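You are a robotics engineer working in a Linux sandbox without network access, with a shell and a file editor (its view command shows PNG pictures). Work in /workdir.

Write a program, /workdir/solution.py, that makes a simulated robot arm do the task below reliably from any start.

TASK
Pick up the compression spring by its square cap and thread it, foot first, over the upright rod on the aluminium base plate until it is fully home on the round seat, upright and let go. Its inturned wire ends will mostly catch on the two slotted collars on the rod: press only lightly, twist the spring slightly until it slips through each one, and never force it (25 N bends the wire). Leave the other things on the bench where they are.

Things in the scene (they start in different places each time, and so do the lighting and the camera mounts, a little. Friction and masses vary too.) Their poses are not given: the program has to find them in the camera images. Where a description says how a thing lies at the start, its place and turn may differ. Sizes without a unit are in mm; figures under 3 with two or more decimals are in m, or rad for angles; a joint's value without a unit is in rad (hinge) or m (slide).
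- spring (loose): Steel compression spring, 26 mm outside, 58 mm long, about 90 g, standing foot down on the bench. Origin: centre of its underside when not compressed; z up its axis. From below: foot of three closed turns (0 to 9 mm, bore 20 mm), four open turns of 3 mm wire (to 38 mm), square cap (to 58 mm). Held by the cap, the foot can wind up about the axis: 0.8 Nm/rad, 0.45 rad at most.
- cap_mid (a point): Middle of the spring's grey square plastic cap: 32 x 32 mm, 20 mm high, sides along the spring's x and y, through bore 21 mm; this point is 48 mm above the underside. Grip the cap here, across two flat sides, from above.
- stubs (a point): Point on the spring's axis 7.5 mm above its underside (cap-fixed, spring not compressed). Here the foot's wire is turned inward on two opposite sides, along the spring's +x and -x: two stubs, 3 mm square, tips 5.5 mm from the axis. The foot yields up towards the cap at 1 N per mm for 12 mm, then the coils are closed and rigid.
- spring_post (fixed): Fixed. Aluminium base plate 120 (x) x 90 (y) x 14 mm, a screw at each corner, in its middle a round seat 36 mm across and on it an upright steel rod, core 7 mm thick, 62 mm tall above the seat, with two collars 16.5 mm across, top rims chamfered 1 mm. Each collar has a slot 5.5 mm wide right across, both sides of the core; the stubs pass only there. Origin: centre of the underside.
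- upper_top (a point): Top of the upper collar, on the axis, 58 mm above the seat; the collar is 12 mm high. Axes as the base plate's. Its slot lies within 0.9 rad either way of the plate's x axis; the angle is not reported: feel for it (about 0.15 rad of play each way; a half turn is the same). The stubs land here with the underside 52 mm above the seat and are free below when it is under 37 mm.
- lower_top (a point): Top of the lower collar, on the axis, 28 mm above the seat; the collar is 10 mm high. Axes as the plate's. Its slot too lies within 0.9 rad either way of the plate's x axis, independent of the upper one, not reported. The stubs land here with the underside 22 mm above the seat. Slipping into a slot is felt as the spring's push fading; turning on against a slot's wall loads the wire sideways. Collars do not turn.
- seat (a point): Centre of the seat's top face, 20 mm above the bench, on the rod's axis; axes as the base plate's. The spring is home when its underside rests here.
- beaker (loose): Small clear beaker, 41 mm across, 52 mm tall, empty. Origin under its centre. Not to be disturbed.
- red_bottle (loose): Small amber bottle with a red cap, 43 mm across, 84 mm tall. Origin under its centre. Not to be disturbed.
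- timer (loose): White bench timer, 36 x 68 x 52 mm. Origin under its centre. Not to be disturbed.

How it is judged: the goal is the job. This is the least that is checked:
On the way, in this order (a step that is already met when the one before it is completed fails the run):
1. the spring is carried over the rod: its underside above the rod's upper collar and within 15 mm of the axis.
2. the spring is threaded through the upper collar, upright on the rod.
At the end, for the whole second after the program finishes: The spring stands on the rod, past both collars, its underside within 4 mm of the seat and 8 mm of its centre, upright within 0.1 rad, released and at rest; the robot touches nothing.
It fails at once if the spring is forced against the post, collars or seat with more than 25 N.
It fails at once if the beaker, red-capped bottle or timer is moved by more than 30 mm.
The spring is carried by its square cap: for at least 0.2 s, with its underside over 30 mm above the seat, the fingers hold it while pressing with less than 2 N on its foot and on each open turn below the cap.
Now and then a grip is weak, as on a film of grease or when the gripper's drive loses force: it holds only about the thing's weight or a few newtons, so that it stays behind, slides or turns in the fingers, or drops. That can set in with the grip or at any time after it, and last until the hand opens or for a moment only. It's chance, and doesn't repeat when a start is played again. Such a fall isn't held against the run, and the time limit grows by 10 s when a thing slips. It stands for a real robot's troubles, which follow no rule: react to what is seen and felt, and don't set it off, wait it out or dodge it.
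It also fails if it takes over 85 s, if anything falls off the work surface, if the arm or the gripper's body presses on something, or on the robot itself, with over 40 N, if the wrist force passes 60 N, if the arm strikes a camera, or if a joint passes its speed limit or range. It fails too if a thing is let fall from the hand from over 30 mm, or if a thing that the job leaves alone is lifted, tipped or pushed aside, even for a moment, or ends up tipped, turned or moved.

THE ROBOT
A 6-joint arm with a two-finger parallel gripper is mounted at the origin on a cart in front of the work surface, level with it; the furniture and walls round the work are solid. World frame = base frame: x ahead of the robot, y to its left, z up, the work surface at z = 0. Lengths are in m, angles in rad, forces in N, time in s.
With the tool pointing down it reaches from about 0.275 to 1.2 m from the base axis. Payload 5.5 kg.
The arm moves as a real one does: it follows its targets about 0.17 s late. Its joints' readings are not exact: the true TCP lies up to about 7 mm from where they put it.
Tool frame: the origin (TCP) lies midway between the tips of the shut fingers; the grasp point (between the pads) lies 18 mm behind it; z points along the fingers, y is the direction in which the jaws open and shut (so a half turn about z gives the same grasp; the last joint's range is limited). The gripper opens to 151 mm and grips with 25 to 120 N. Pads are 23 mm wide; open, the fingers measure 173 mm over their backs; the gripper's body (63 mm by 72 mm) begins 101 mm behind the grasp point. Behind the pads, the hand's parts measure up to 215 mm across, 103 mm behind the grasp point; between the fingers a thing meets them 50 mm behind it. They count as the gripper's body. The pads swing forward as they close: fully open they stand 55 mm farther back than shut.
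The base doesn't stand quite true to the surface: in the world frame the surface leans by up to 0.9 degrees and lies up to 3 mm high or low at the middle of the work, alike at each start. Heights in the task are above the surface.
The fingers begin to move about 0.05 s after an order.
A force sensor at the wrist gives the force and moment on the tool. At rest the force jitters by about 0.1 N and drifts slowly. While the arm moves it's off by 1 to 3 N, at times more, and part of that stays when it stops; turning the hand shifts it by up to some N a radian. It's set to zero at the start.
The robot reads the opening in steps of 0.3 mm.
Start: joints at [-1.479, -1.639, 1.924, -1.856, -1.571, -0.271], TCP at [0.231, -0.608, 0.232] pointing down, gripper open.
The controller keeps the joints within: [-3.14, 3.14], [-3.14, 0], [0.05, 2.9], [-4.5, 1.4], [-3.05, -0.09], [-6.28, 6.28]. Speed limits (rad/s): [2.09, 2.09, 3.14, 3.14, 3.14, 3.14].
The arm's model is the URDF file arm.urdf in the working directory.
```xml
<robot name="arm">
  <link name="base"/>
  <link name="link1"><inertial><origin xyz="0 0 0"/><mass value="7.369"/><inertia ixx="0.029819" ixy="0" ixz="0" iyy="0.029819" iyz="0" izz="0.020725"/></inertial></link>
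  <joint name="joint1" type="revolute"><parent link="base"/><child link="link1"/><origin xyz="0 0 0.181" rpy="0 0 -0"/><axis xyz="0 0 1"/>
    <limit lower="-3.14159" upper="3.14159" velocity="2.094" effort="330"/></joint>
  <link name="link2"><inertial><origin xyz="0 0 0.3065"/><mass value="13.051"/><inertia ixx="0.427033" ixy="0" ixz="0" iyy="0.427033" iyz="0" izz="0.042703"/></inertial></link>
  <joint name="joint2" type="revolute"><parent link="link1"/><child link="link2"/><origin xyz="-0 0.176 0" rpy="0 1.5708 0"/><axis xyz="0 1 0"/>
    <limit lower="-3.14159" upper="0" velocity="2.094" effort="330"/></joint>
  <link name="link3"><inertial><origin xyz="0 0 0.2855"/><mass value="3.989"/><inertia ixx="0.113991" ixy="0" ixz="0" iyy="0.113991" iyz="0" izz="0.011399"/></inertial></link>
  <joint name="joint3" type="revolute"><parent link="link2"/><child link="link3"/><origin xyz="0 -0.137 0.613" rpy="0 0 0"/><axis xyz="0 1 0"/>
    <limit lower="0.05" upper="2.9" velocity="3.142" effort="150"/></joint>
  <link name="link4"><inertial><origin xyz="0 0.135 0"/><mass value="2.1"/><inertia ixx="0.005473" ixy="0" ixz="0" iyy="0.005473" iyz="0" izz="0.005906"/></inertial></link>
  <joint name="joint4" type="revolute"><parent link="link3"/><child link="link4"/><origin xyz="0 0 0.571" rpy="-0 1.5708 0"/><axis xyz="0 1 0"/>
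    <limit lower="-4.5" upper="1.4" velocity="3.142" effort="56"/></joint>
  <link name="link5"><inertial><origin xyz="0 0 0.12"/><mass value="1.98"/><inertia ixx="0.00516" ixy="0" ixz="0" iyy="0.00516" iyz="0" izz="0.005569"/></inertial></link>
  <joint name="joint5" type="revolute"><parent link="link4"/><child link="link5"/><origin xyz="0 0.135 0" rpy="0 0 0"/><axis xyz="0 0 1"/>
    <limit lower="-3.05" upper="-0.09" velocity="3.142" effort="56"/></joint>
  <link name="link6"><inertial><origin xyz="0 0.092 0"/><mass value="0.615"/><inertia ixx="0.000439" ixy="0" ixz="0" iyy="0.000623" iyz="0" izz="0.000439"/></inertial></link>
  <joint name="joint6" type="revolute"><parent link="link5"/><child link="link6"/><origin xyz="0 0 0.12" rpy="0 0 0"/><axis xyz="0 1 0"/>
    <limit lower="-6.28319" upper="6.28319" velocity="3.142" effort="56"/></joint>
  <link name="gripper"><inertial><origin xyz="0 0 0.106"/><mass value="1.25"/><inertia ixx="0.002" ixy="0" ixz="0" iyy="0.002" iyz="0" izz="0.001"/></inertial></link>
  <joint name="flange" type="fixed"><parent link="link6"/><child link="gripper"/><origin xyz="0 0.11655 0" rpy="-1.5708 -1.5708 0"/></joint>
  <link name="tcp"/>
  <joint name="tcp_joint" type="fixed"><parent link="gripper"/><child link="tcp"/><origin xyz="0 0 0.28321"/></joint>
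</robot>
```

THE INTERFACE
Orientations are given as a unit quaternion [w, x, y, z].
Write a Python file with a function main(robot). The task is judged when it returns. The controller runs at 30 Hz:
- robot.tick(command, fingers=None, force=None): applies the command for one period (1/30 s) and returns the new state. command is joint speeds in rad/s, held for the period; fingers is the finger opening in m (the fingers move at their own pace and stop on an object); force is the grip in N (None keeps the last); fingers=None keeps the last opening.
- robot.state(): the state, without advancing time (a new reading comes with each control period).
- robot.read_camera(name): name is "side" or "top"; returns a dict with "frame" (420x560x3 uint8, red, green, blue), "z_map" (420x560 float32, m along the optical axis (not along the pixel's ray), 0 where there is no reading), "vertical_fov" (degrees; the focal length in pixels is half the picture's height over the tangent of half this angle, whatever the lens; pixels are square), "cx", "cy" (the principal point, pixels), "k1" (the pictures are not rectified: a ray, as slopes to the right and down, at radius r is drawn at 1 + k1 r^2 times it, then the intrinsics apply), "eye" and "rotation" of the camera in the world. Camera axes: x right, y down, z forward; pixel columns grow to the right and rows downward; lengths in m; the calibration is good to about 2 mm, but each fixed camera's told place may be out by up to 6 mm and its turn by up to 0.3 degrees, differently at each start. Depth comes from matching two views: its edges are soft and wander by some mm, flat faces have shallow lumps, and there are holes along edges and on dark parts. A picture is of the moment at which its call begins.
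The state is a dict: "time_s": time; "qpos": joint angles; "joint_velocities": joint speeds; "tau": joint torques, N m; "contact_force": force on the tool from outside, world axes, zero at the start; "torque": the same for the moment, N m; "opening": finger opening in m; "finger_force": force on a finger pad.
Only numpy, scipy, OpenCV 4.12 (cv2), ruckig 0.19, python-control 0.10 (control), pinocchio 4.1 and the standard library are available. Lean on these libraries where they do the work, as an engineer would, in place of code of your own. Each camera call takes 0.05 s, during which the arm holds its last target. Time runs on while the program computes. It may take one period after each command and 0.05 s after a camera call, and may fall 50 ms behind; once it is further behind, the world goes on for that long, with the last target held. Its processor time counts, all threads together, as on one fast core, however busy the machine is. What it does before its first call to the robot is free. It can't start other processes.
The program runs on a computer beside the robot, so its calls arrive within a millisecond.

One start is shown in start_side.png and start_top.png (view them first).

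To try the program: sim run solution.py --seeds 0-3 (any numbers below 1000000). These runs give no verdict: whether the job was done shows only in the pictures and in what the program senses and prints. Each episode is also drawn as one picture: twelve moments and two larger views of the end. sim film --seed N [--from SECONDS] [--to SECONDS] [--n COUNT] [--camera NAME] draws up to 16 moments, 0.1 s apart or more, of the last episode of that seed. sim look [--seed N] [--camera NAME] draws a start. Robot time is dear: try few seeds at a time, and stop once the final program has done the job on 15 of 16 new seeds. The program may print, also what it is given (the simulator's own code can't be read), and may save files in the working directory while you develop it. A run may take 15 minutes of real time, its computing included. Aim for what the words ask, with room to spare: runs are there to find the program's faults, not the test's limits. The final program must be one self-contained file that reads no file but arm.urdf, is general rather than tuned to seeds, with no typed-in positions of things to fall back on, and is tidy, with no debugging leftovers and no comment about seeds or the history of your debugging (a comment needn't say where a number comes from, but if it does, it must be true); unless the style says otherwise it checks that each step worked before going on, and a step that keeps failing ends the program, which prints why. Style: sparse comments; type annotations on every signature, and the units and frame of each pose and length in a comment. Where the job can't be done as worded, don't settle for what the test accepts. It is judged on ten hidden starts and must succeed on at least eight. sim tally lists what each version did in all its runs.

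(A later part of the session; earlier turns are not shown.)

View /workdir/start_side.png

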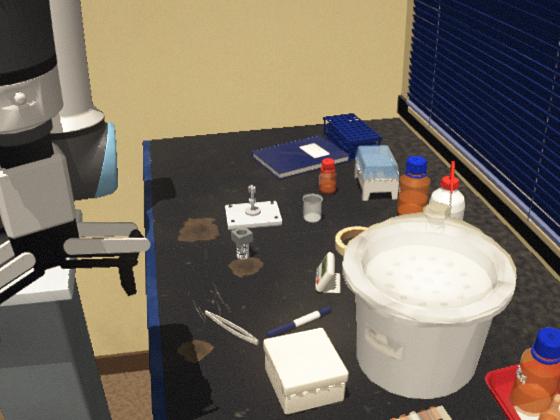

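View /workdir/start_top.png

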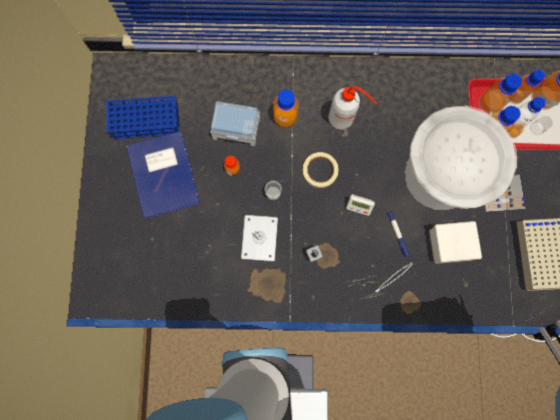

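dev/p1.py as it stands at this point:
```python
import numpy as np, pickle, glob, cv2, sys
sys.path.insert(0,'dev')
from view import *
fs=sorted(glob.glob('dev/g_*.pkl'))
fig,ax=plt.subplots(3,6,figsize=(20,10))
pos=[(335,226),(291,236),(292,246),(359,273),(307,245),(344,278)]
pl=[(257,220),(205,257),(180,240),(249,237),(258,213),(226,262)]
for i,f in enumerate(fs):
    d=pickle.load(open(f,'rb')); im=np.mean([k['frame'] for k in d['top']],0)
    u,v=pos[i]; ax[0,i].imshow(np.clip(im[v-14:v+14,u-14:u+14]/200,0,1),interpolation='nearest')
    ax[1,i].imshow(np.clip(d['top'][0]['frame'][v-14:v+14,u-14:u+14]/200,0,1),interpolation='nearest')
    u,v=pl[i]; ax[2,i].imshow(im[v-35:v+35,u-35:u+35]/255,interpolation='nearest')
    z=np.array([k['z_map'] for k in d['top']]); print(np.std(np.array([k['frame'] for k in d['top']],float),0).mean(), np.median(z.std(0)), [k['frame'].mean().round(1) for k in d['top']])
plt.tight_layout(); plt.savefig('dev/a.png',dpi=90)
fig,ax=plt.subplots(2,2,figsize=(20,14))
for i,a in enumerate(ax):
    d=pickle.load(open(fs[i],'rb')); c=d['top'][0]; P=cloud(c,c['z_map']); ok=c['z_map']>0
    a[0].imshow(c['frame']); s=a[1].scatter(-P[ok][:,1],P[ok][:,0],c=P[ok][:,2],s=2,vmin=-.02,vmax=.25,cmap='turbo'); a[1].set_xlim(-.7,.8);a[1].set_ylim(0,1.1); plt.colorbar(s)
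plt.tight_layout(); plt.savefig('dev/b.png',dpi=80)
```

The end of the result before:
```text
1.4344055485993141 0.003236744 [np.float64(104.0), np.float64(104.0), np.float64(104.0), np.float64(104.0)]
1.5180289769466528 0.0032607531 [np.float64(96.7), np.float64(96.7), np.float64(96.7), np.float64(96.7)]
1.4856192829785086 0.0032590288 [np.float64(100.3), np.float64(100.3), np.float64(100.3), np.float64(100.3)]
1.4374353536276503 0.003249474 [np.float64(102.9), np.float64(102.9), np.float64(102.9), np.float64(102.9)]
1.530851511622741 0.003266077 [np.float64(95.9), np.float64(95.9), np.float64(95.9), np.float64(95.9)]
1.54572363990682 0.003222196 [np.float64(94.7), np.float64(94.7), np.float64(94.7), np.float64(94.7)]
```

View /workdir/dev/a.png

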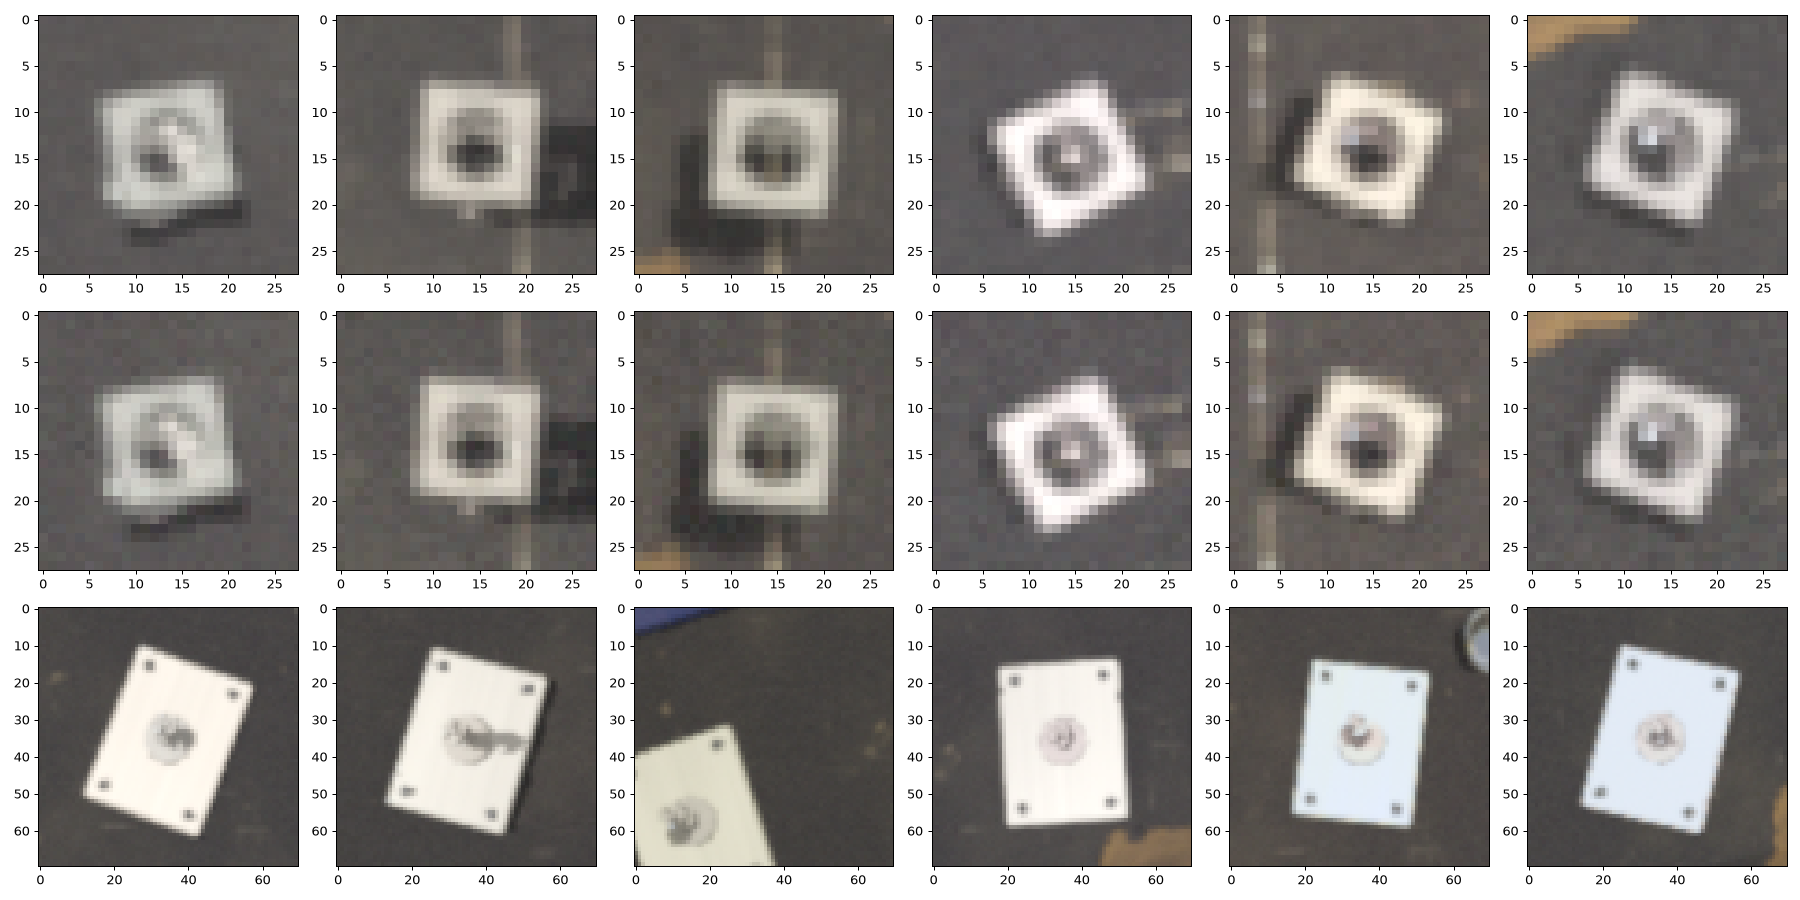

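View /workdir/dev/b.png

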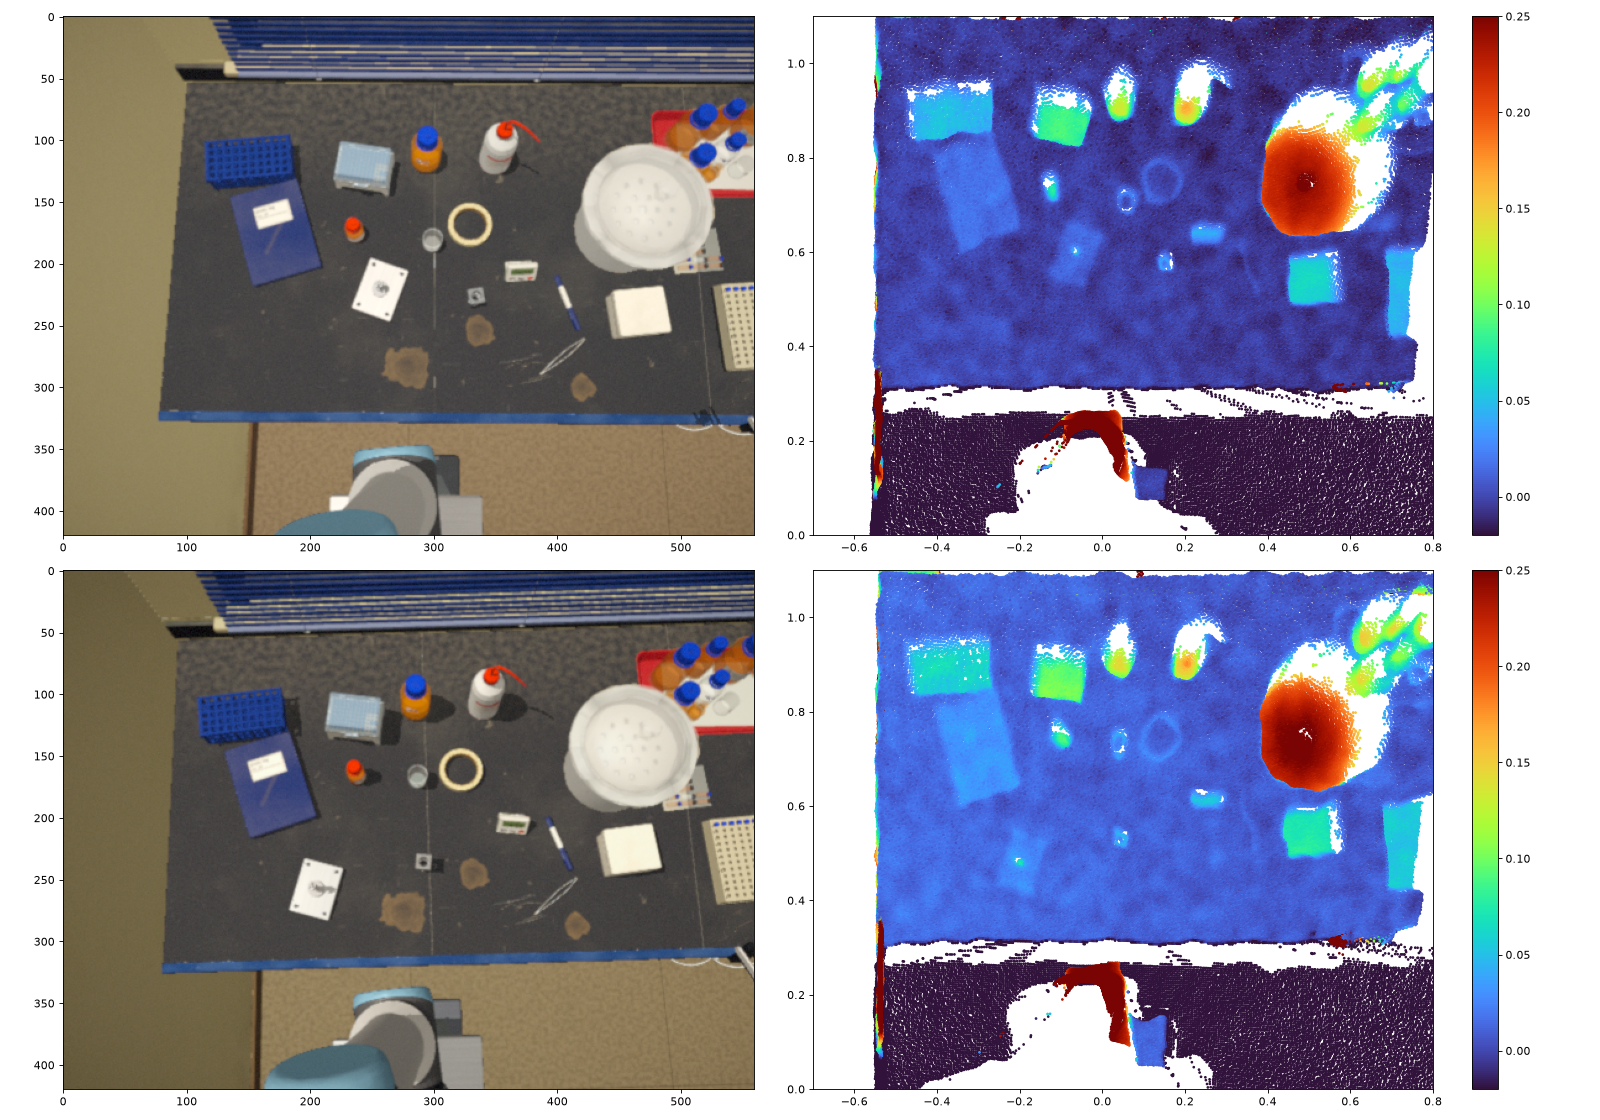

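```bash
cd /workdir; cat > dev/vis.py <<'E'
from __future__ import annotations

from dataclasses import dataclass
from typing import Any, Callable

import cv2
import numpy as np
import pinocchio as pin
from ruckig import InputParameter, Ruckig, Trajectory
from scipy import ndimage, optimize, special
from scipy.spatial.transform import Rotation

Array = np.ndarray

# Lengths are in m, angles in rad, forces in N, times in s. "World" is the robot's base frame.
CAP_HALF, CAP_HEIGHT, CAP_BORE = 0.016, 0.020, 0.0105  # half width, height, bore radius
SPRING_LENGTH, COIL_RADIUS, CAP_MID = 0.058, 0.013, 0.048  # along the spring from its underside
PLATE_SIZE = np.array([0.120, 0.090])
PLATE_TOP, SEAT_TOP = 0.014, 0.020  # above the bench
MAP_LOW, MAP_HIGH, CELL = np.array([0.28, -0.60]), np.array([1.00, 0.60]), 0.002  # mapped world xy


class Failure(Exception):
    """A step did not work."""


def turn(angle: float) -> Array:
    """Plane rotation matrix."""
    return np.array([[np.cos(angle), -np.sin(angle)], [np.sin(angle), np.cos(angle)]])


def heading(angle: float) -> Array:
    return np.array([np.cos(angle), np.sin(angle)])


def wrap(angle: float, period: float) -> float:
    return (angle + period / 2) % period - period / 2


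def grid(low: Array, high: Array, step: float) -> Array:
    """World xy (m) of a raster; rows run along x, columns along y."""
    axes = [np.arange(a, b + step / 2, step) for a, b in zip(low, high)]
    return np.stack(np.meshgrid(*axes, indexing="ij"), -1)


def box_distance(points: Array, half: Array | float) -> Array:
    """Signed distance (m) of plane points from a centred box, negative inside."""
    return np.max(np.abs(points) - half, axis=-1)


MAP = grid(MAP_LOW, MAP_HIGH, CELL)


class View:
    """A few averaged pictures from one camera, with its geometry."""

    def __init__(self, shots: list[dict[str, Any]]) -> None:
        first = shots[0]
        self.colour = np.mean([s["frame"] for s in shots], axis=0, dtype=np.float32)
        self.grey = self.colour.mean(axis=2)
        depths = np.array([s["z_map"] for s in shots])
        self.depth = depths.sum(0) / np.maximum((depths > 0).sum(0), 1)
        self.eye = np.asarray(first["eye"], float)  # m, world
        self.axes = Rotation.from_quat(np.roll(first["rotation"], -1)).as_matrix()
        self.focal = self.grey.shape[0] / 2 / np.tan(np.radians(first["vertical_fov"]) / 2)
        self.centre = np.array([first["cx"], first["cy"]])
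        self.k1 = first["k1"]

    def project(self, xy: Array, z: float) -> Array:
        """Pixels (column, row) of world points (m)."""
        p = (xy - self.eye[:2]) @ self.axes[:2] + (z - self.eye[2]) * self.axes[2]
        slope = p[..., :2] / p[..., 2:]
        return self.centre + self.focal * slope * (1 + self.k1 * (slope**2).sum(-1, keepdims=True))

    def rays(self, pixels: Array) -> Array:
        """World directions, of unit depth, through pixels (column, row)."""
        drawn = (pixels - self.centre) / self.focal
        slope = drawn
        for _ in range(4):
            slope = drawn / (1 + self.k1 * (slope**2).sum(-1, keepdims=True))
        return slope @ self.axes.T[:2] + self.axes[:, 2]

    def hit(self, rays: Array, z: float) -> Array:
        """World xy (m) at which rays reach the world height z (m)."""
        return self.eye[:2] + rays[..., :2] * (z - self.eye[2]) / rays[..., 2:]

    def plan(self, image: Array, xy: Array, z: float) -> Array:
        """The image resampled on a world raster xy at height z (m)."""
        return cv2.remap(image, self.project(xy, z).astype(np.float32), None, cv2.INTER_LINEAR)

    def heights(self) -> Array:
        """Height (m) above the bench of each cell of MAP, zero where nothing is seen."""
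        rows, cols = np.nonzero(self.depth > 0)
        points = self.eye + self.rays(np.stack([cols, rows], -1)) * self.depth[rows, cols, None]
        points = points[np.all((points[:, :2] > MAP_LOW) & (points[:, :2] < MAP_HIGH), axis=1)]
        terms = np.c_[points[:, :2], np.ones(len(points))]
        bench = np.zeros(3)
        for band in (0.03, 0.012, 0.007):
            near = np.flatnonzero(np.abs(points[:, 2] - terms @ bench) < band)[::10]
            bench = np.linalg.lstsq(terms[near], points[near, 2], rcond=None)[0]
        result = np.zeros(MAP.shape[:2], np.float32)
        cells = np.rint((points[:, :2] - MAP_LOW) / CELL).astype(int)
        np.maximum.at(result, tuple(cells.T), points[:, 2] - terms @ bench)
        return cv2.morphologyEx(result, cv2.MORPH_CLOSE, np.ones((3, 3), np.uint8))


@dataclass
class Pose:
    xy: Array  # m, world as the camera sees it
    yaw: float  # rad, about world z


def near(xy: Array, radius: float) -> Array:
    """Mask of the MAP cells within radius (m) of world xy (m)."""
    return np.hypot(MAP[..., 0] - xy[0], MAP[..., 1] - xy[1]) < radius


def screw_centre(view: View, guess: Array) -> Array | None:
    """World xy (m) of the dark screw head on the plate near guess."""
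    xy = grid(guess - 0.006, guess + 0.006, 0.0005)
    for _ in range(3):
        patch = view.plan(view.grey, xy, PLATE_TOP)
        bright = np.percentile(patch, 80)
        if patch.min() > 0.85 * bright:
            return None
        weight = np.maximum(bright - 0.25 * (bright - patch.min()) - patch, 0)
        centre = np.tensordot(weight, xy, 2) / weight.sum()
        xy = grid(centre - 0.005, centre + 0.005, 0.0005)
    return centre


def find_plate(view: View, heights: Array) -> Pose:
    """The base plate: a low bright rectangle of the right size, centred by its four screws."""
    plan = view.plan(view.grey, MAP, PLATE_TOP)
    dark, bright = np.percentile(plan, [40, 99])
    for share in (0.6, 0.75, 0.45, 0.3):
        mask = (plan > dark + share * (bright - dark)).astype(np.uint8)
        for outline in cv2.findContours(mask, cv2.RETR_EXTERNAL, cv2.CHAIN_APPROX_SIMPLE)[0]:
            corners = MAP_LOW + CELL * cv2.boxPoints(cv2.minAreaRect(outline))[:, ::-1]
            short, long = sorted(np.diff(corners[:3], axis=0), key=np.linalg.norm)
            if np.abs(np.linalg.norm([long, short], axis=1) - PLATE_SIZE).max() > 0.010:
                continue
            middle, yaw = corners.mean(0), wrap(np.arctan2(long[1], long[0]), np.pi)
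            if np.median(heights[near(middle, 0.04)]) > 0.035:
                continue
            signs = np.array([[1, 1], [1, -1], [-1, -1], [-1, 1]])
            screws = [screw_centre(view, middle + turn(yaw) @ (s * (PLATE_SIZE / 2 - 0.011))) for s in signs]
            if all(s is not None for s in screws):
                along = signs[:, 0] @ np.array(screws)
                #print((np.array(screws)-np.mean(screws,0))@turn(yaw)*1000, (np.mean(screws,0)-middle)*1000)
                return Pose(np.mean(screws, axis=0), np.arctan2(along[1], along[0]))
    raise Failure("the base plate is not in sight")


def fit_cap(view: View, guess: Array, top: float) -> tuple[Pose, float]:
    """Fit an upright cap, its top face at world height top (m), near world xy guess (m).

    Each face gets a shade of its own. Also returns the share of the picture's variance explained.
    """
    middle = np.rint(view.project(guess, top))
    pixels = grid(middle - 14, middle + 14, 1).reshape(-1, 2)
    rays = view.rays(pixels)
    keep = np.linalg.norm(view.hit(rays, top) - guess, axis=1) < 0.028
    shades = view.grey[pixels[keep, 1].astype(int), pixels[keep, 0].astype(int)]
    levels = np.array([view.hit(rays[keep], top - d) for d in (0, CAP_HEIGHT / 2, CAP_HEIGHT)])

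    def misfit(p: Array) -> Array:
        local = (levels - guess - p[:2] / 1000) @ turn(p[2])
        inside = special.expit(-box_distance(local, CAP_HALF) / 0.0007)
        bore = special.expit((CAP_BORE - np.linalg.norm(local, axis=-1)) / 0.0007)
        walls = inside.max(0) - inside[0]
        x_wall = special.expit((np.abs(local[0, :, 0]) - np.abs(local[0, :, 1])) / 0.001)
        faces = np.c_[np.ones(len(shades)), inside[0], bore[0], bore.min(0), walls, walls * x_wall]
        gram = faces.T @ faces + np.diag([0, 0, 0, 0.1, 0.1, 0.1])
        return faces @ np.linalg.solve(gram, faces.T @ shades) - shades

    starts = [np.array([0, 0, yaw]) for yaw in np.arange(8) * np.pi / 16]
    start = min(starts, key=lambda p: np.sum(misfit(p) ** 2))
    fit = optimize.least_squares(misfit, start, loss="soft_l1", f_scale=8.0, x_scale=[1, 1, 0.1], max_nfev=25)
    return Pose(guess + fit.x[:2] / 1000, wrap(fit.x[2], np.pi / 2)), 1 - np.var(fit.fun) / np.var(shades)


def find_standing(view: View, heights: Array, allowed: Array) -> Pose | None:
    """The spring standing on the bench, within the allowed cells of MAP."""
    plan = view.plan(view.grey, MAP, SPRING_LENGTH)
    patch = grid(np.full(2, -0.026), np.full(2, 0.026), CELL)
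    score = np.full(plan.shape, -1, np.float32)
    for yaw in np.arange(6) * np.pi / 12:
        face = special.expit(-box_distance(patch @ turn(yaw), CAP_HALF) / 0.001)
        face -= 0.6 * special.expit((CAP_BORE - np.linalg.norm(patch, axis=-1)) / 0.001)
        padded = np.pad(plan, len(patch) // 2, mode="edge")
        score = np.maximum(score, cv2.matchTemplate(padded, face.astype(np.float32), cv2.TM_CCOEFF_NORMED))
    tallest = ndimage.maximum_filter(heights, 15)
    score[~allowed | (tallest < 0.030) | (tallest > 0.085)] = -1
    peaks = np.argwhere((score == ndimage.maximum_filter(score, 15)) & (score > 0.55))
    peaks = sorted(map(tuple, peaks), key=lambda cell: -score[cell])[:3]
    fits = [(*fit_cap(view, MAP[cell], SPRING_LENGTH), score[cell]) for cell in peaks]
    print([(f[0].xy.round(4), round(f[0].yaw,2), round(f[1],2), round(float(f[2]),2)) for f in fits])
    fits = [f for f in fits if f[1] > 0.7]
    return max(fits, key=lambda f: f[1] + f[2])[0] if fits else None
E
cat > dev/t1.py <<'E'
import sys,glob,pickle,time; sys.path.insert(0,'dev')
from vis import *
for f in sorted(glob.glob('dev/g_*.pkl')):
    d=pickle.load(open(f,'rb')); t=time.process_time()
    v=View(d['top']); h=v.heights(); p=find_plate(v,h); s=find_standing(v,h,~near(p.xy,.05)); print(p,s,time.process_time()-t)
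E
sed 's/#print/print/' -i dev/vis.py; python3 dev/t1.py;  sed -i '/print((np.array(screws)/d' dev/vis.py
```

```text
[[ 47.68892606  33.4093665 ]
 [ 48.35051761 -33.22326474]
 [-47.84973467 -33.34459652]
 [-48.189709    33.15849476]] [ 0.39029739 -0.56915056]
[(array([ 0.5735, -0.1483]), np.float64(0.16), np.float64(0.86), 0.91), (array([0.7074, 0.1132]), np.float64(0.66), np.float64(0.5), 0.66)]
Pose(xy=array([0.59435411, 0.06063841]), yaw=np.float64(-0.3446009292578641)) Pose(xy=array([ 0.57349157, -0.14833303]), yaw=np.float64(0.16007281985768174)) 0.4918194899999999
[[ 48.44039314  33.41042943]
 [ 48.25582399 -33.06622237]
 [-48.44001023 -33.00441548]
 [-48.25620691  32.66020843]] [ 0.44728852 -0.764586  ]
[(array([ 0.5289, -0.0448]), np.float64(-0.11), np.float64(0.88), 0.91), (array([ 0.7138, -0.0383]), np.float64(-0.63), np.float64(0.72), 0.75), (array([0.7354, 0.1012]), np.float64(0.67), np.float64(0.51), 0.58)]
Pose(xy=array([0.48073187, 0.19555637]), yaw=np.float64(-0.2854159600809665)) Pose(xy=array([ 0.52894774, -0.04482465]), yaw=np.float64(-0.10931542219643209)) 0.4820430069999999
[[ 48.256664    32.98328775]
 [ 48.1601428  -32.92953167]
 [-48.37122575 -33.33701463]
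 [-48.04558105  33.28325855]] [0.20635357 0.84288441]
[(array([ 0.4844, -0.0515]), np.float64(-0.11), np.float64(0.91), 0.92)]
Pose(xy=array([0.45097544, 0.30405875]), yaw=np.float64(0.3125988957544521)) Pose(xy=array([ 0.48437454, -0.05147165]), yaw=np.float64(-0.10661658017331987)) 0.43728379299999975
[[ 48.27986596  32.88523315]
 [ 47.81941255 -33.49135976]
 [-48.31486601 -32.4499545 ]
 [-47.7844125   33.0560811 ]] [0.4674999  0.18638124]
[(array([ 0.4219, -0.2237]), np.float64(0.44), np.float64(0.93), 0.94), (array([0.6827, 0.1227]), np.float64(-0.27), np.float64(0.58), 0.61)]
Pose(xy=array([0.52715143, 0.07158539]), yaw=np.float64(0.05811947585101351)) Pose(xy=array([ 0.42192719, -0.22373952]), yaw=np.float64(0.43736705936025055)) 0.47426853499999977
[[ 48.03055537  33.06172471]
 [ 47.81257857 -32.79850201]
 [-48.04198023 -32.8064841 ]
 [-47.8011537   32.54326141]] [0.75082266 0.28627744]
[(array([ 0.508 , -0.0899]), np.float64(-0.41), np.float64(0.91), 0.92), (array([0.7368, 0.124 ]), np.float64(-0.58), np.float64(0.48), 0.64)]
Pose(xy=array([0.60545625, 0.04280107]), yaw=np.float64(-0.15225047342317627)) Pose(xy=array([ 0.50801005, -0.08986255]), yaw=np.float64(-0.4138698223879247)) 0.47019123500000015
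[[ 47.90844793  33.079876  ]
 [ 47.78973693 -32.80813719]
 [-47.6927454  -33.09621553]
 [-48.00543945  32.82447672]] [0.38954326 0.29774451]
[(array([ 0.4268, -0.1776]), np.float64(-0.44), np.float64(0.93), 0.94), (array([0.7253, 0.1137]), np.float64(0.64), np.float64(0.52), 0.62)]
Pose(xy=array([0.49505149, 0.12821592]), yaw=np.float64(-0.30004560254600415)) Pose(xy=array([ 0.42683631, -0.1776362 ]), yaw=np.float64(-0.4366387146026971)) 0.4605374320000002
```

```bash
cd /workdir; sed -i 's/PLATE_SIZE \/ 2 - 0.011/PLATE_SIZE \/ 2 - 0.012/' dev/vis.py; cat > dev/arm.py <<'E'


DT, LAG = 1 / 30, 0.17
SPEED_LIMITS = 0.8 * np.array([2.09, 2.09, 3.14, 3.14, 3.14, 3.14])
TOOL_DOWN = np.diag([1.0, -1.0, -1.0])


class Arm:
    """Cartesian control. A hand pose is [x, y, z, yaw, pitch]: the TCP (m, world, as the joints
    report it), the heading of the tool's x axis, and the lean about the jaw axis (rad)."""

    def __init__(self, robot: Any) -> None:
        self.model = pin.buildModelFromUrdf("arm.urdf")
        self.data = self.model.createData()
        self.tcp = self.model.getFrameId("tcp")
        self.robot = robot
        self.state = robot.state()
        self.joints = np.array(self.state["qpos"])
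        self.target = np.zeros(5)
        self.target = self.pose()
        self.fingers, self.grip = None, None

    def pose(self) -> Array:
        pin.framesForwardKinematics(self.model, self.data, np.asarray(self.state["qpos"]))
        frame = self.data.oMf[self.tcp]
        yaw, pitch, _ = Rotation.from_matrix(frame.rotation @ TOOL_DOWN).as_euler("ZYX")
        return np.r_[frame.translation, self.target[3] + wrap(yaw - self.target[3], 2 * np.pi), pitch]

    def step(self, target: Array) -> None:
        goal = Rotation.from_euler("ZY", target[3:]).as_matrix() @ TOOL_DOWN
        joints = self.joints.copy()
        for _ in range(2):
            jacobian = pin.computeFrameJacobian(self.model, self.data, joints, self.tcp, pin.LOCAL_WORLD_ALIGNED)
            frame = pin.updateFramePlacement(self.model, self.data, self.tcp)
            error = np.r_[target[:3] - frame.translation, pin.log3(goal @ frame.rotation.T)]
            joints += np.linalg.solve(jacobian, error)
        speeds = (joints - self.joints) / DT
        speeds /= max(1.0, np.max(np.abs(speeds) / SPEED_LIMITS))
        self.joints += speeds * DT
        self.target = np.array(target)
        self.state = self.robot.tick(speeds, fingers=self.fingers, force=self.grip)

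    def wait(self, seconds: float) -> None:
        for _ in range(round(seconds / DT)):
            self.step(self.target)

    def move(self, goal: Array, speed: float = 0.5, settle: float = 0.0) -> None:
        plan = InputParameter(5)
        plan.current_position, plan.target_position = list(self.target), list(goal)
        plan.max_velocity = [speed] * 3 + [2.0, 1.0]
        plan.max_acceleration = [1.2] * 3 + [6.0, 3.0]
        plan.max_jerk = [8.0] * 3 + [40.0, 20.0]
        plan.synchronization = Synchronization.Phase
        path = Trajectory(5)
        Ruckig(5).calculate(plan, path)
        for t in np.arange(DT, path.duration + DT, DT):
            self.step(np.array(path.at_time(min(t, path.duration))[0]))
        self.wait(settle)

    def look(self, camera: str, count: int = 3) -> View:
        return View([self.robot.read_camera(camera) for _ in range(count)])
E
sed -i 's/import InputParameter, Ruckig, Trajectory/import InputParameter, Ruckig, Synchronization, Trajectory/' dev/vis.py
cat > dev/e1_body.py <<'E'

import pickle, time
def main(robot):
    arm=Arm(robot); log=[]; marks=[]; views={}
    st=arm.step
    def step(t):
        st(t); s=arm.state
        log.append(np.r_[s['time_s'],t,arm.pose(),s['contact_force'],s['torque'],s['opening'],s['finger_force']])
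    arm.step=step
    def mark(n): marks.append((arm.state['time_s'],n)); print(round(arm.state['time_s'],2),n,arm.pose().round(4),arm.state['opening'],arm.state['finger_force'],arm.state['contact_force'].round(2))
    def snap(n): views[n]={c:[robot.read_camera(c) for _ in range(2)] for c in('top','side')}
    try:
        print(arm.target)
        v=arm.look('top'); h=v.heights(); p=find_plate(v,h); s=find_standing(v,h,~near(p.xy,.05)); print(p,s)
        yaw=arm.target[3]+wrap(s.yaw-arm.target[3],np.pi/2)
        P=lambda xy,z,y: np.r_[xy,z,y,0]
        arm.fingers=0.075; arm.grip=25
        arm.move(P(s.xy,.2,yaw)); arm.move(P(s.xy,.032,yaw),settle=.3); mark('down'); snap('down')
        arm.fingers=0.0; arm.wait(1.2); mark('A'); snap('A'); arm.fingers=.075; arm.wait(.7)
        yaw+=np.pi/2
        arm.move(P(s.xy,.032,yaw),settle=.3)
        arm.fingers=0.0; arm.wait(1.2); mark('B'); snap('B'); arm.fingers=.06; arm.wait(.6)
        arm.move(P(s.xy,.13,yaw)); arm.move(P(turn(-.5)@s.xy*.9,.2,yaw),settle=.2); snap('away')
        v=arm.look('top'); s2,q=fit_cap(v,s.xy,SPRING_LENGTH); off=s.xy-s2.xy; print(s2,q,off)
        arm.move(P(s.xy,.13,yaw)); arm.move(P(s.xy,.032,yaw),settle=.3); arm.grip=60
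        arm.fingers=0.0; arm.wait(1.2); mark('C')
        arm.move(P(s.xy,.14,yaw),settle=.5); mark('up')
        rod=p.xy+off; spot=rod+.04*heading(p.yaw+np.pi)
        y2=yaw+wrap(p.yaw-yaw,np.pi)
        arm.move(P(spot,.14,y2)); arm.move(P(spot,.032+.014+.012,y2),settle=.5); mark('spot')
        def press(limit,zmin,v=.01):
            f0=np.mean([l[11:14] for l in log[-6:]],0)
            while arm.target[2]>zmin:
                arm.step(arm.target-[0,0,v*DT,0,0])
                f=arm.state['contact_force']-f0
                if f[2]>limit or np.hypot(*f[:2])>6: break
            arm.wait(.7); f=np.mean([l[11:14] for l in log[-6:]],0)-f0; print('f',f.round(2)); return arm.pose()[2]+f[2]/1000
        zp=press(4,.03); mark('plate'); print('zp',zp); snap('plate')
        zs=zp+.006
        arm.move(P(spot,zs+.07,y2)); arm.move(P(rod,zs+.07,y2),settle=.6); mark('over'); snap('over')
        zc=press(3,zs+.04); mark('collar'); print('contact',zc-zs); snap('collar')
        if abs(zc-zs-.052)<.003:
            f0=arm.state['contact_force'].copy()
            for i in range(200):
                arm.step(arm.target+[0,0,0,.5*DT,0]); f=arm.state['contact_force']-f0
                if f[2]<-2.5 or np.hypot(*f[:2])>7: break
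            arm.wait(.7); mark('twisted')
            zc=press(4,zs+.01); mark('lower'); print('contact',zc-zs); snap('lower')
    finally:
        pickle.dump((np.array(log),marks,views),open('/workdir/dev/e_%d.pkl'%(time.time()*1000),'wb'))
E
cat dev/vis.py dev/arm.py dev/e1_body.py > dev/e1.py; sim run dev/e1.py --seeds 0-1; ls pics
cat > dev/plot.py <<'E'
import numpy as np,pickle,sys,glob
import matplotlib; matplotlib.use('Agg'); import matplotlib.pyplot as plt
f=sorted(glob.glob('dev/e_*.pkl'))[int(sys.argv[1])] if len(sys.argv[1])<4 else sys.argv[1]
L,m,_=pickle.load(open(f,'rb'))
if len(sys.argv)>2: L=L[(L[:,0]>float(sys.argv[2]))&(L[:,0]<float(sys.argv[3]))]
t=L[:,0]; fig,a=plt.subplots(7,1,figsize=(18,15),sharex=True)
a[0].plot(t,L[:,3]*1e3,t,L[:,8]*1e3); a[0].set_ylabel('z')
a[1].plot(t,(L[:,1:3]-L[-1,1:3])*1e3,t,(L[:,6:8]-L[-1,1:3])*1e3); a[1].set_ylabel('xy'); a[1].set_ylim(-8,8)
a[2].plot(t,L[:,4],t,L[:,9]); a[2].set_ylabel('yaw')
a[3].plot(t,L[:,11:14]); a[3].set_ylabel('F')
a[4].plot(t,L[:,14:16]); a[4].set_ylabel('Mxy');a[5].plot(t,L[:,16]); a[5].set_ylabel('Mz')
a[6].plot(t,L[:,17]*1e3,t,L[:,18])
for x in a:
    x.grid()
    for tt,n in m:
        if t[0]<=tt<=t[-1]: x.axvline(tt,c='k',lw=.5)
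for tt,n in m:
    if t[0]<=tt<=t[-1]: a[0].text(tt,a[0].get_ylim()[1],n,rotation=20)
plt.tight_layout(); plt.savefig('dev/plot.png',dpi=90)
E
```

```text
seed 0: ran (27.72 s, 0.12 s of it while the program computed)
  peaks (forces smoothed over 0.04 s; joint_speed as a share of its limit): {'wrist_N': 4.95, 'joint_speed': 0.63}
  printed:
    [ 2.30675645e-01 -6.07706033e-01  2.32008946e-01 -1.20799468e+00
      5.98598560e-06]
    [(array([ 0.5735, -0.1483]), np.float64(0.16), np.float64(0.86), 0.91), (array([0.7074, 0.1131]), np.float64(0.66), np.float64(0.5), 0.66)]
    Pose(xy=array([0.59435593, 0.06064167]), yaw=np.float64(-0.3446525523252752)) Pose(xy=array([ 0.57348447, -0.14833517]), yaw=np.float64(0.16021809090564443))
    3.0 down [ 5.7340e-01 -1.4830e-01  3.2300e-02 -1.4106e+00  1.0000e-04] 0.07504 0.0 [ 0.13 -0.38  0.09]
    4.4 A [ 0.5735 -0.1483  0.032  -1.4106 -0.    ] 0.031079999999999997 28.939909636974335 [-0.16  0.11  0.63]
    8.1 B [ 0.5735 -0.1484  0.032   0.1602 -0.    ] 0.031079999999999997 28.573945686221123 [-0.56  0.02  0.65]
    Pose(xy=array([ 0.57570682, -0.14574143]), yaw=np.float64(0.164959542506377)) 0.8684209143316779 [-0.00222235 -0.00259374]
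    14.55 C [ 0.5735 -0.1483  0.032   0.1602 -0.    ] 0.029959999999999997 62.062108724810884 [-1.24 -0.21  0.92]
    15.85 up [ 5.734e-01 -1.483e-01  1.399e-01  1.602e-01  1.000e-04] 0.029959999999999997 62.01321158706091 [-0.59 -0.17 -0.91]
    18.08 spot [ 5.544e-01  7.160e-02  5.800e-02 -3.447e-01  2.000e-04] 0.029959999999999997 62.06425678142043 [-0.38 -0.05 -0.95]
    f [-0.99 -0.06  5.97]
    20.28 plate [ 0.5548  0.0715  0.0433 -0.3446 -0.0006] 0.029959999999999997 62.70082059077559 [-1.75 -0.12  5.16]
    zp 0.049252805692048866
    22.32 over [ 5.920e-01  5.810e-02  1.252e-01 -3.447e-01  2.000e-04] 0.029959999999999997 61.98104834766294 [-0.75  0.12 -0.76]
    f [ 0.14 -0.07  0.27]
    26.22 collar [ 5.920e-01  5.810e-02  9.520e-02 -3.447e-01  2.000e-04] 0.029959999999999997 61.98091713606557 [-0.66  0.   -0.76]
    contact 0.04018912459641408
seed 1: ran (27.97 s, 0.07 s of it while the program computed)
  peaks (forces smoothed over 0.04 s; joint_speed as a share of its limit): {'wrist_N': 5.13, 'joint_speed': 0.63}
  printed:
    [ 2.30676776e-01 -6.07707364e-01  2.32009594e-01 -1.20799691e+00
      3.95418898e-06]
    [(array([ 0.4844, -0.0515]), np.float64(-0.11), np.float64(0.91), 0.92)]
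    Pose(xy=array([0.45097162, 0.304064  ]), yaw=np.float64(0.3126903004640877)) Pose(xy=array([ 0.48436751, -0.05146842]), yaw=np.float64(-0.10641371140035405))
    3.16 down [ 4.8430e-01 -5.1400e-02  3.2300e-02 -1.6772e+00  1.0000e-04] 0.07504 0.0 [-0.02 -0.13 -0.03]
    4.56 A [ 0.4844 -0.0515  0.032  -1.6772 -0.    ] 0.03136 26.026621123079394 [-0.35  0.07  0.58]
    8.26 B [ 0.4844 -0.0515  0.032  -0.1064 -0.    ] 0.031079999999999997 29.343723335769027 [0.1  0.25 0.51]
    Pose(xy=array([ 0.47981347, -0.0415926 ]), yaw=np.float64(-0.08877314421545468)) 0.9224648582502669 [ 0.00455404 -0.00987582]
    14.64 C [ 0.4844 -0.0515  0.032  -0.1064 -0.    ] 0.029959999999999997 62.282360452227294 [-0.08  0.68  0.81]
    15.94 up [ 4.843e-01 -5.140e-02  1.399e-01 -1.064e-01  1.000e-04] 0.029959999999999997 62.23954770248383 [ 0.21  0.42 -0.89]
    18.41 spot [4.174e-01 2.819e-01 5.800e-02 3.127e-01 2.000e-04] 0.029959999999999997 62.31955527327955 [ 0.21  0.29 -0.58]
    f [-1.09 -0.2   5.76]
    20.51 plate [ 0.4178  0.282   0.0443  0.3127 -0.0006] 0.029959999999999997 62.95753141399473 [-0.67  0.28  5.03]
    zp 0.05005110544321375
    22.57 over [4.554e-01 2.942e-01 1.260e-01 3.127e-01 2.000e-04] 0.029959999999999997 62.260592468082905 [-0.15  0.83 -0.77]
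    f [ 0.81 -1.73  0.34]
    26.48 collar [4.555e-01 2.940e-01 9.600e-02 3.126e-01 1.000e-04] 0.029959999999999997 62.3106763092801 [ 0.81 -0.84 -0.33]
    contact 0.04030681630698374
seed 0 drawn, picture: /workdir/pics/film_8_0.png
seed 1 drawn, picture: /workdir/pics/film_8_1.png
2 run
film_8_0.png
film_8_1.png
```

```bash
cd /workdir; python3 dev/plot.py -1
```

View /workdir/dev/plot.png

View /workdir/pics/film_8_1.png

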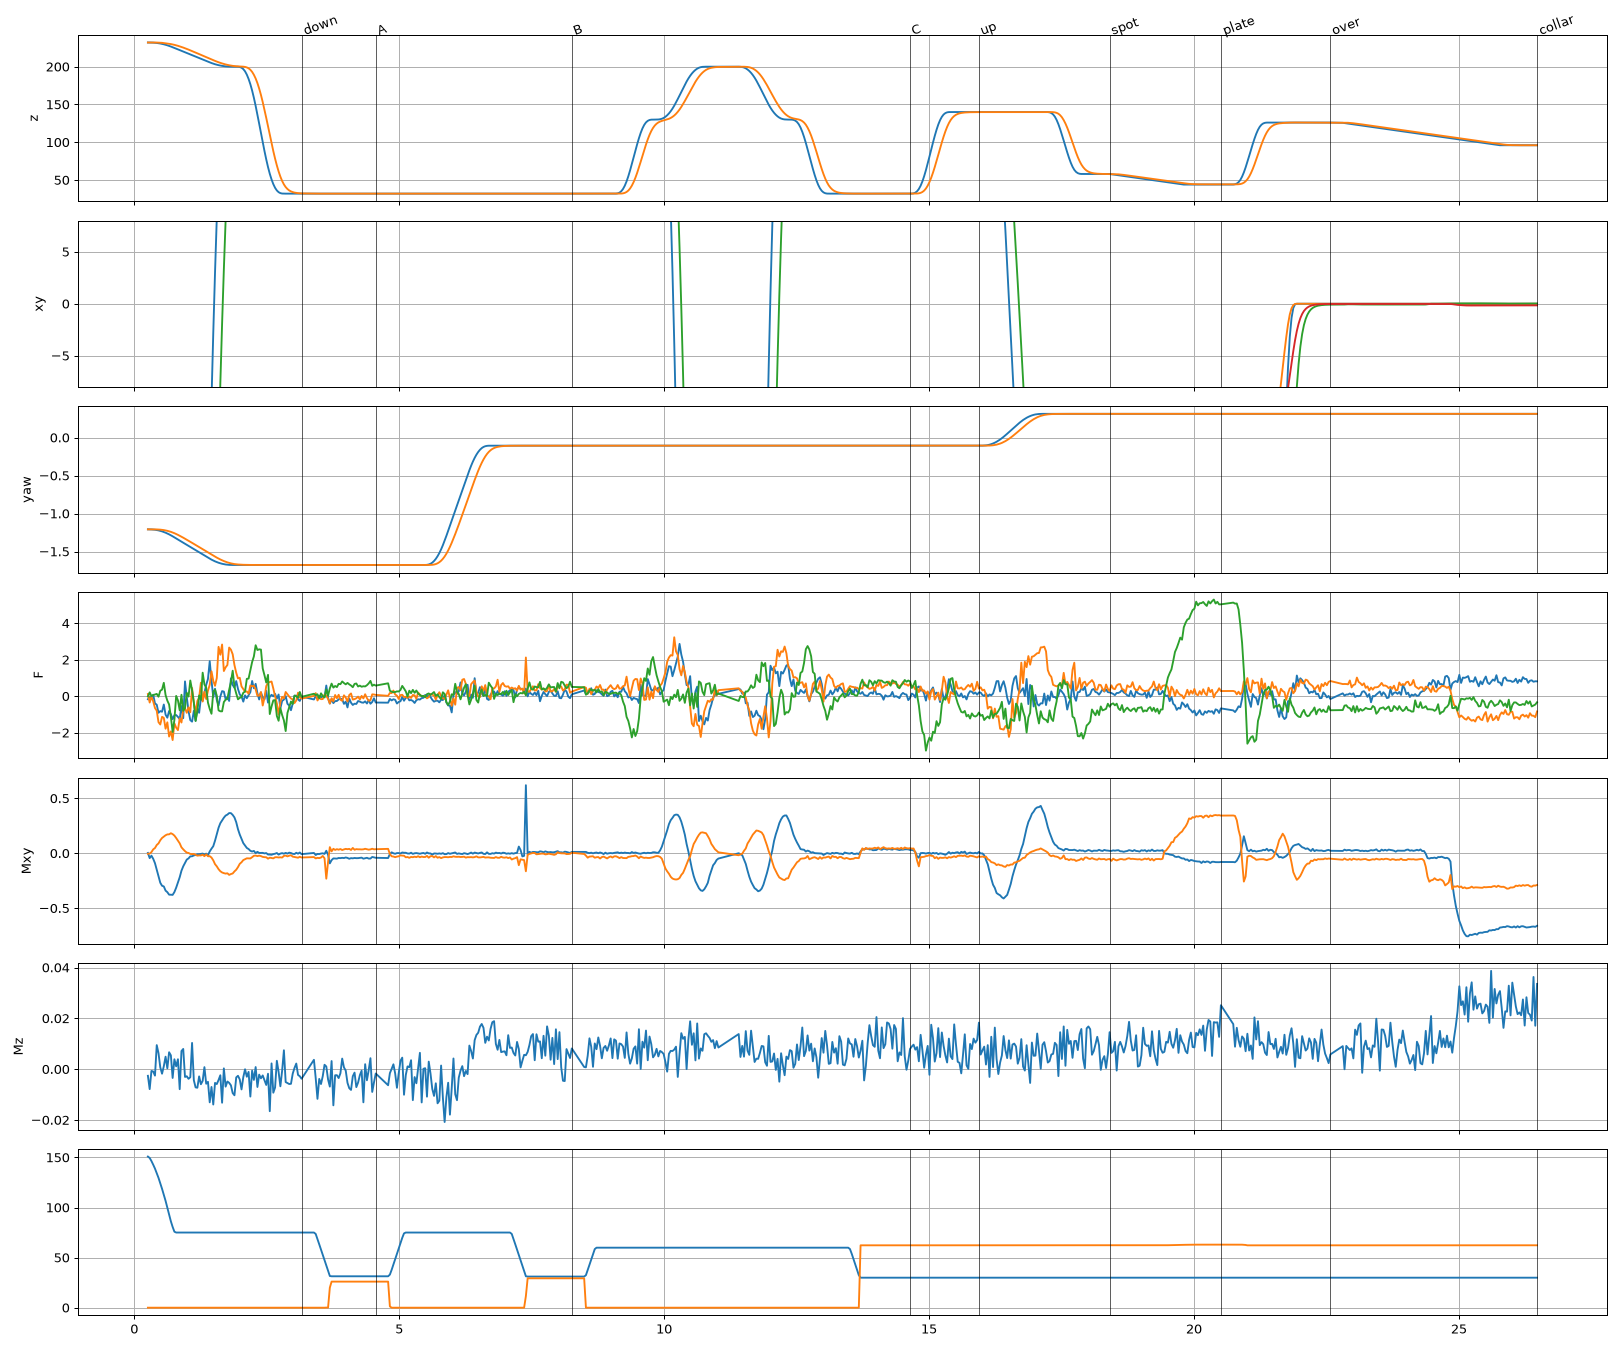

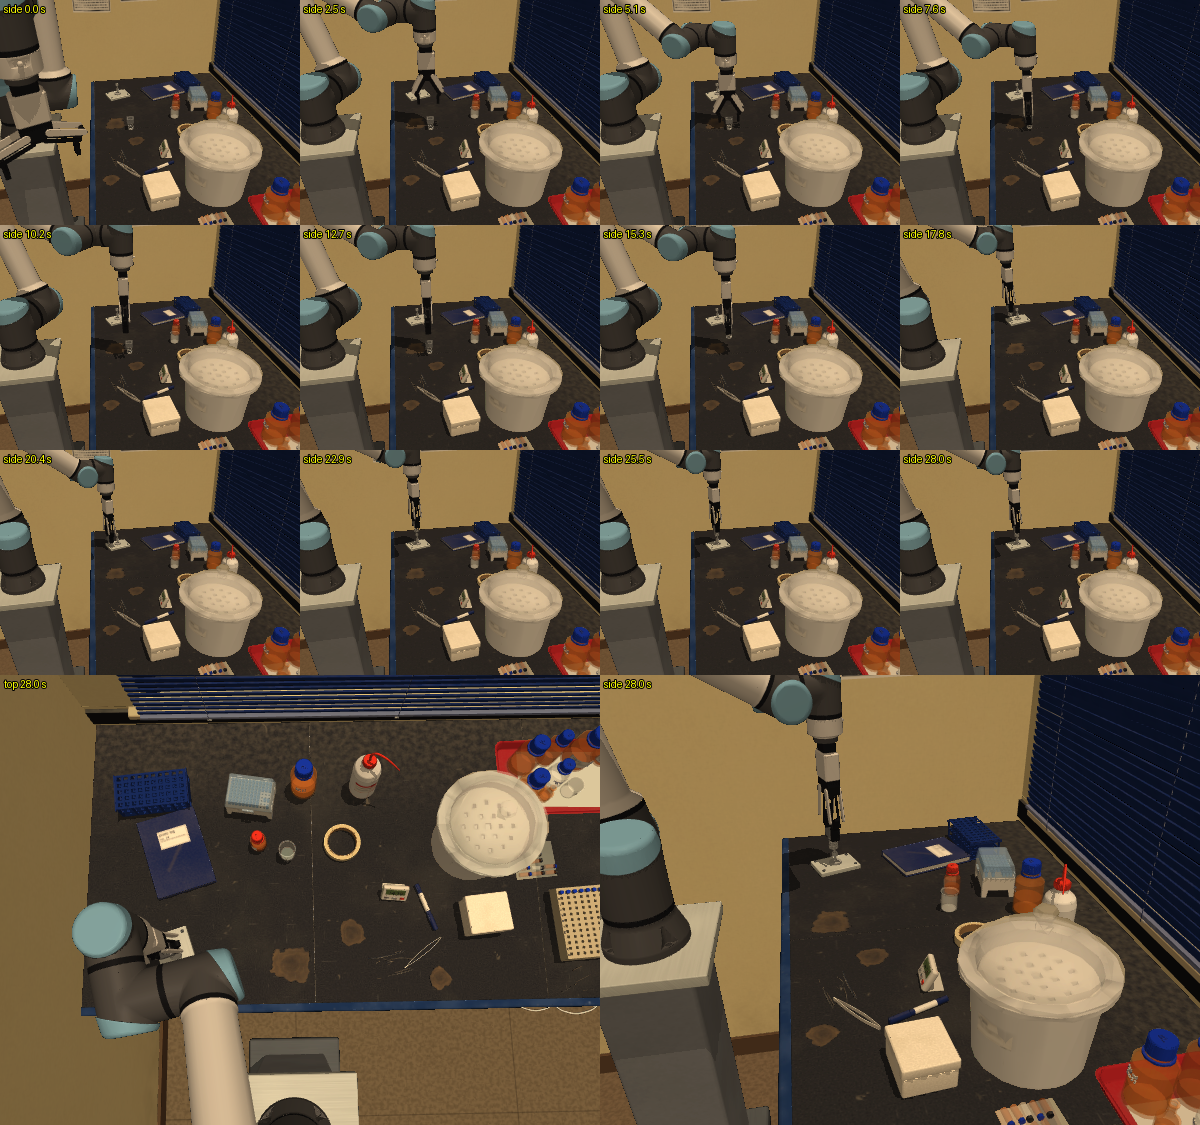

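```bash
cd /workdir; cat > dev/snaps.py <<'E'
import numpy as np,pickle,sys,glob; sys.path.insert(0,'dev')
from vis import *
import matplotlib; matplotlib.use('Agg'); import matplotlib.pyplot as plt
fs=sorted(glob.glob('dev/e_*.pkl'))[-2:]
fig,ax=plt.subplots(2,6,figsize=(20,10))
for a,f in zip(ax,fs):
    L,m,V=pickle.load(open(f,'rb')); m={n:t for t,n in m}
    for x,n in zip(a,['down','A','B','plate','over','collar']):
        r=L[np.argmin(abs(L[:,0]-m[n]))]; v=View(V[n]['side']); u,w=v.project(r[6:8],r[8]).astype(int)
        x.imshow(np.clip(v.colour[w-45:w+45,u-30:u+30]/200,0,1),interpolation='lanczos'); x.set_title(n)
plt.tight_layout(); plt.savefig('dev/a.png',dpi=90)
E
python3 dev/snaps.py
```

View /workdir/dev/a.png

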